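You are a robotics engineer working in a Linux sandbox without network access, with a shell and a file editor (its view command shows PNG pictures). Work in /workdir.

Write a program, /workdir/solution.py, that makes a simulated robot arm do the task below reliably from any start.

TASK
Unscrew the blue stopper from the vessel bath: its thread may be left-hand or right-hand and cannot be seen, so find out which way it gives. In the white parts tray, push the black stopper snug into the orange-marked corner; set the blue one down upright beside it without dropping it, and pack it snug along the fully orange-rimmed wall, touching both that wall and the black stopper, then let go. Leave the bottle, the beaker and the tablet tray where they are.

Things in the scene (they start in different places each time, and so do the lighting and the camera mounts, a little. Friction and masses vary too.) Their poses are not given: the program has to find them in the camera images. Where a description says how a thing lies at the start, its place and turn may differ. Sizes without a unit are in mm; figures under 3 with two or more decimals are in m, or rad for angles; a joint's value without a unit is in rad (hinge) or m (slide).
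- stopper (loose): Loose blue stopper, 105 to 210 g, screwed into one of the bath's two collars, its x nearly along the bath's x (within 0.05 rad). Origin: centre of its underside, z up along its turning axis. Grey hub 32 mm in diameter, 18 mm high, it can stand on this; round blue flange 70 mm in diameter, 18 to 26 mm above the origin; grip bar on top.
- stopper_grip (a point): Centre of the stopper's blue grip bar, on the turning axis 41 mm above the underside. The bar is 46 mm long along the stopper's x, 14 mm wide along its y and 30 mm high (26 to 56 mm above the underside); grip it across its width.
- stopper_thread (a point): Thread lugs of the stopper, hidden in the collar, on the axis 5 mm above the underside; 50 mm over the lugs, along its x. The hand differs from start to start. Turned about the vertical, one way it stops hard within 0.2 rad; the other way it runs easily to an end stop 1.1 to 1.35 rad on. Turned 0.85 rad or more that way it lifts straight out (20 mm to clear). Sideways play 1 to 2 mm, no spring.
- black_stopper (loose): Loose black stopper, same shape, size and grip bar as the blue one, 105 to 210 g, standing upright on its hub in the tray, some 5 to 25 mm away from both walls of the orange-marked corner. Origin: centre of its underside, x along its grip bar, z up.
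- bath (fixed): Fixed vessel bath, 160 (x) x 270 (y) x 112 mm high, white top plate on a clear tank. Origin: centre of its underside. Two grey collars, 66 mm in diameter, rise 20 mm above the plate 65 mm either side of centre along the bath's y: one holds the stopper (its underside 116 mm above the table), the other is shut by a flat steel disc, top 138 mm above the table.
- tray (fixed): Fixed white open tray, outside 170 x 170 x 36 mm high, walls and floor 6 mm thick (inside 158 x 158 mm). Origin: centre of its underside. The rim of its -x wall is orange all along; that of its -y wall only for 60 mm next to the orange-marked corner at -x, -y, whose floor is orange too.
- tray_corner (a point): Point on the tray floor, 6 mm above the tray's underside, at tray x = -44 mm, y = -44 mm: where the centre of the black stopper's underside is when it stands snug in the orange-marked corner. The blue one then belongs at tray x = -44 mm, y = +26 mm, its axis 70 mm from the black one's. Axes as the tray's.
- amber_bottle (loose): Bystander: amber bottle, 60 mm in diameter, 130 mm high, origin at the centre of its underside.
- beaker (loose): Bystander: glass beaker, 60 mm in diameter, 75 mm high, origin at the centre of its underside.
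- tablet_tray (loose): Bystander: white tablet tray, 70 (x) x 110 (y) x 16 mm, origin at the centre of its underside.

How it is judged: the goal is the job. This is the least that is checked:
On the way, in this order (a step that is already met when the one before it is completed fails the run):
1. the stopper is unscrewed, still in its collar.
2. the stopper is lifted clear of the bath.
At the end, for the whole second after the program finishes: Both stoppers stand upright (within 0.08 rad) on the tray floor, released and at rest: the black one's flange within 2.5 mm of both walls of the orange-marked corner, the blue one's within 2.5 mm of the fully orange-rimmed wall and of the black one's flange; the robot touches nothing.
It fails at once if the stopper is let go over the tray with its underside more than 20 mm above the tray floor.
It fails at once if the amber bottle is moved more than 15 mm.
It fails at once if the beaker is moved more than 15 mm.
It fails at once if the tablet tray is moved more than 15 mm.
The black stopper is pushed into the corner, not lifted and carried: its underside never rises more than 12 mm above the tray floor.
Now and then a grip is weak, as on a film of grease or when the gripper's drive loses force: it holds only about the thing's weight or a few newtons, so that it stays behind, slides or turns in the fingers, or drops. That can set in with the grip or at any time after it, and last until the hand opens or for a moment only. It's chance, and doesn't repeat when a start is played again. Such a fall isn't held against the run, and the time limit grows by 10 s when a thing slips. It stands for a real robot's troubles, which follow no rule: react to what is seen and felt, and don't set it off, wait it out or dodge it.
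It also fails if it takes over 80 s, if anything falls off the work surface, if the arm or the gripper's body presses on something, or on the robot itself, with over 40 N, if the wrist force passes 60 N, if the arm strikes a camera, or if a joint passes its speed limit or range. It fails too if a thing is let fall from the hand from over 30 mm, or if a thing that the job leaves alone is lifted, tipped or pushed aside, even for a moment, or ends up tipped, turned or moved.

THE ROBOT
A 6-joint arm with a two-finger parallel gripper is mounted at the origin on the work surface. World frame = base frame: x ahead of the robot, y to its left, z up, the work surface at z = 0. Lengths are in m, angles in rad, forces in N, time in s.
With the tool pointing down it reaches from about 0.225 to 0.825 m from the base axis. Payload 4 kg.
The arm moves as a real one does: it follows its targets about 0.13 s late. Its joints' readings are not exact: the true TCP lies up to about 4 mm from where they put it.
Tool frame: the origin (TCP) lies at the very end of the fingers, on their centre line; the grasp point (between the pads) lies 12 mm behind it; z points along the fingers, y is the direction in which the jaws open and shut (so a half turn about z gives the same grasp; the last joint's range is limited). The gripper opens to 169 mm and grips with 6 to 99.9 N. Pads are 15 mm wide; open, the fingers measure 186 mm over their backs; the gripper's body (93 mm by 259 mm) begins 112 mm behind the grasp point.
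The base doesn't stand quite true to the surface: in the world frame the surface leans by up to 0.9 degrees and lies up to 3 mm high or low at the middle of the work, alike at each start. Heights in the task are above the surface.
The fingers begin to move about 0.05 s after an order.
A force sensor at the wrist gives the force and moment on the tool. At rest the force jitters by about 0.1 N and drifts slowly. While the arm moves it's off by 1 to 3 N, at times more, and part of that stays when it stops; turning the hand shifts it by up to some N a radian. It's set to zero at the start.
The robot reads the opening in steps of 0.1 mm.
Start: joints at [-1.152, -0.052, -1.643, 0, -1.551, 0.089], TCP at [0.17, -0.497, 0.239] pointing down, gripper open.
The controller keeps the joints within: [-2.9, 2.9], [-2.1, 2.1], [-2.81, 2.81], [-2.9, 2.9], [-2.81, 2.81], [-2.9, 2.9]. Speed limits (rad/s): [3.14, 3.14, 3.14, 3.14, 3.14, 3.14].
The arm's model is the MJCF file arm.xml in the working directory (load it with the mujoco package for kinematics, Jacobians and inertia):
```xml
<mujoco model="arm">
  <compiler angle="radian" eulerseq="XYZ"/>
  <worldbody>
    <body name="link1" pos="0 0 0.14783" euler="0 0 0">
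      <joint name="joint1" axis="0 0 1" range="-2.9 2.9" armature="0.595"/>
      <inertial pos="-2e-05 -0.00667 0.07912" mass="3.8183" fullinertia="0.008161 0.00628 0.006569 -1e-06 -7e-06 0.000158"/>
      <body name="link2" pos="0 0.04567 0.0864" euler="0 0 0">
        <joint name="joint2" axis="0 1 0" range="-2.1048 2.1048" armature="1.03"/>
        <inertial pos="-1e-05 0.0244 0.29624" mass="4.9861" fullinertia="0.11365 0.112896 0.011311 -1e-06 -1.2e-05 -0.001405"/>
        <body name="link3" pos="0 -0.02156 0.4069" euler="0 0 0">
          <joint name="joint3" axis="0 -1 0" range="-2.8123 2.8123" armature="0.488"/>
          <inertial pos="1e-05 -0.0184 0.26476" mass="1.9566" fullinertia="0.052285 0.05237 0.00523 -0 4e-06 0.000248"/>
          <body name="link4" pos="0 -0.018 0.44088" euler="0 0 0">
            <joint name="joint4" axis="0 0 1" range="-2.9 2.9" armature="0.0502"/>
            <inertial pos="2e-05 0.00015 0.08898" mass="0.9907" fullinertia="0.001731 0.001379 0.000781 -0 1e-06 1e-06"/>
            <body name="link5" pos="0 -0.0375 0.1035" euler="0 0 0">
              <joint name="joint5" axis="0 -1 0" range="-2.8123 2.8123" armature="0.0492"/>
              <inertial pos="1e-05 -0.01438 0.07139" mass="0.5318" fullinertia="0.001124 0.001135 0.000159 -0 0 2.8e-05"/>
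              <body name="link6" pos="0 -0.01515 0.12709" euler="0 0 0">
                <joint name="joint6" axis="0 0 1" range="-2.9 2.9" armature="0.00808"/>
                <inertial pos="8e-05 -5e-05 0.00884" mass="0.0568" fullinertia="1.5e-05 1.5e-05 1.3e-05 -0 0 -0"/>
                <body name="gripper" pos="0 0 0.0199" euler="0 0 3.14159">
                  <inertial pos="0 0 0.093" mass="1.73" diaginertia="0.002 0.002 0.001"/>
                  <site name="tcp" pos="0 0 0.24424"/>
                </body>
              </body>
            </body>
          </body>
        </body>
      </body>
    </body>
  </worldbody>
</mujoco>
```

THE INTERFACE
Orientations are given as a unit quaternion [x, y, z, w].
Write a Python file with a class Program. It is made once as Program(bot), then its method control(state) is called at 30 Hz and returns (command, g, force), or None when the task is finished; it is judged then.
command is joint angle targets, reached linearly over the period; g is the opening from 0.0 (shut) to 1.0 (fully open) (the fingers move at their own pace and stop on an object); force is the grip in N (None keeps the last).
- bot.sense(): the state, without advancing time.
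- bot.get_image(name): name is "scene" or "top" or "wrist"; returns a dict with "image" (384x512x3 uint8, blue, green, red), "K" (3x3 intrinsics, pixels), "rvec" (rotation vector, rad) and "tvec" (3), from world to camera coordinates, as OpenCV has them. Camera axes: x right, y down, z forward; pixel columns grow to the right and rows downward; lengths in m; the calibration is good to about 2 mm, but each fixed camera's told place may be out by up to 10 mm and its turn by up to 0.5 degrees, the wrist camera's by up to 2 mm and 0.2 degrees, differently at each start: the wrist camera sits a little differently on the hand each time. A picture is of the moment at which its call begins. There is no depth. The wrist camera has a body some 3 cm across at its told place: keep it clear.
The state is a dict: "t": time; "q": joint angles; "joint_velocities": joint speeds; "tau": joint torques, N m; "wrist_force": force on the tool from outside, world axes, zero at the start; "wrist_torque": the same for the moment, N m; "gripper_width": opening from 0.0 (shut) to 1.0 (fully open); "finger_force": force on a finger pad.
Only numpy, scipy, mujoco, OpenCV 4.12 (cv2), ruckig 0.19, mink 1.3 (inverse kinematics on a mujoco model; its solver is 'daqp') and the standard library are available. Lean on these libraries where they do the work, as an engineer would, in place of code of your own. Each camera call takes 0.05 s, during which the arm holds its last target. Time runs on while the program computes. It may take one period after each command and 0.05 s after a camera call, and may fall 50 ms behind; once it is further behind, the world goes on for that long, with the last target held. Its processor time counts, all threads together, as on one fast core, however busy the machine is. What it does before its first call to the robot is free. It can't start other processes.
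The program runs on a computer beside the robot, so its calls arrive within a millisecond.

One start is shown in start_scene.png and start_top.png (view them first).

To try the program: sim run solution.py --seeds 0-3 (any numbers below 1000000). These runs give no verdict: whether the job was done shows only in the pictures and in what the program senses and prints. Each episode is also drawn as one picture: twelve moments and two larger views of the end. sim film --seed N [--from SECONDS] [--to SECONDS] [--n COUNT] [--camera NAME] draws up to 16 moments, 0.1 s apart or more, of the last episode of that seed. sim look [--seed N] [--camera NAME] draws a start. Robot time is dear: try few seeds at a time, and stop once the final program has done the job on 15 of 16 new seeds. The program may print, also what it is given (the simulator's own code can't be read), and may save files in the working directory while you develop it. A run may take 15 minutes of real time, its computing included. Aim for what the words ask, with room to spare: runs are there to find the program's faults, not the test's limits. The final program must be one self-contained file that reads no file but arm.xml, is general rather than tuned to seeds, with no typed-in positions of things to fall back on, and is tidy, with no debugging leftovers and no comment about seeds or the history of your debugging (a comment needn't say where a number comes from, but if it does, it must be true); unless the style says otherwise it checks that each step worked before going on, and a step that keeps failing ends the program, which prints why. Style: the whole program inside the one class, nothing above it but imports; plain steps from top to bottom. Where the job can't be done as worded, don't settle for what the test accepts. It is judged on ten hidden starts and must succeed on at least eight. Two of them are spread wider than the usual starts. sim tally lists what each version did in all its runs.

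```bash
cd /workdir; ls -la; cat arm.xml | head -5; sim --help; nproc
```

View /workdir/start_scene.png

View /workdir/start_top.png

```text
total 468
drwxr-xr-x  3 agent agent   4096 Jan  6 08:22 .
drwxr-xr-x 23 root  root    4096 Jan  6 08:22 ..
-rw-r--r--  1 agent agent   2086 Jan  1  1970 arm.xml
drwxr-xr-x  2 agent agent   4096 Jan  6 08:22 pics
-rw-r--r--  1 agent agent 226538 Jan  1  1970 start_scene.png
-rw-r--r--  1 agent agent 231983 Jan  1  1970 start_top.png
<mujoco model="arm">
  <compiler angle="radian" eulerseq="XYZ"/>
  <worldbody>
    <body name="link1" pos="0 0 0.14783" euler="0 0 0">
      <joint name="joint1" axis="0 0 1" range="-2.9 2.9" armature="0.595"/>
usage: sim [-h] {run,look,film,tally} ...

positional arguments:
  {run,look,film,tally}

options:
  -h, --help            show this help message and exit
4
```

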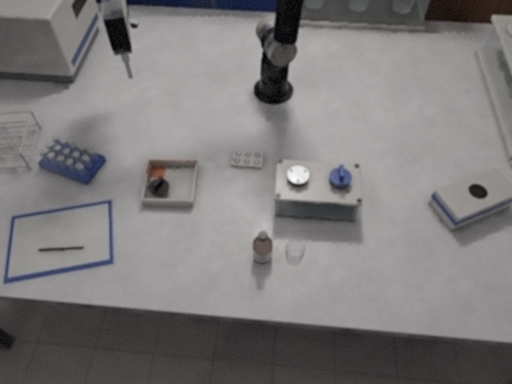

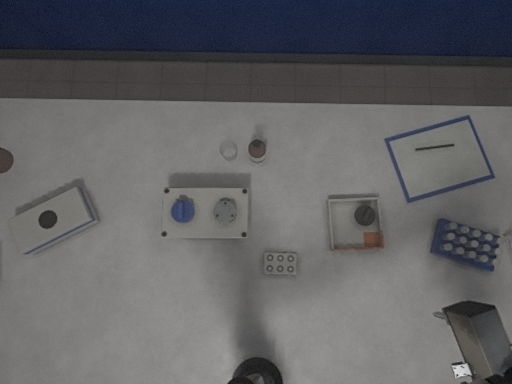

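```bash
cd /workdir; for c in run look film tally; do sim $c --help; done; for s in 1 2 3 4 5 6; do sim look --seed $s --camera top; done; sim look --seed 1 --camera wrist; ls pics
```

```text
usage: sim run [-h] [--seeds SEEDS] [--film] program

positional arguments:
  program

options:
  -h, --help     show this help message and exit
  --seeds SEEDS
  --film
usage: sim look [-h] [--seed SEED] [--camera CAMERA]

options:
  -h, --help       show this help message and exit
  --seed SEED
  --camera CAMERA
usage: sim film [-h] [--seed SEED] [--from START] [--to STOP] [--n N]
                [--camera CAMERA]

options:
  -h, --help       show this help message and exit
  --seed SEED
  --from START
  --to STOP
  --n N
  --camera CAMERA
usage: sim tally [-h] [program]

positional arguments:
  program

options:
  -h, --help  show this help message and exit
picture: /workdir/pics/look_1.png
picture: /workdir/pics/look_2.png
picture: /workdir/pics/look_3.png
picture: /workdir/pics/look_4.png
picture: /workdir/pics/look_5.png
picture: /workdir/pics/look_6.png
picture: /workdir/pics/look_7.png
look_1.png
look_2.png
look_3.png
look_4.png
look_5.png
look_6.png
look_7.png
```

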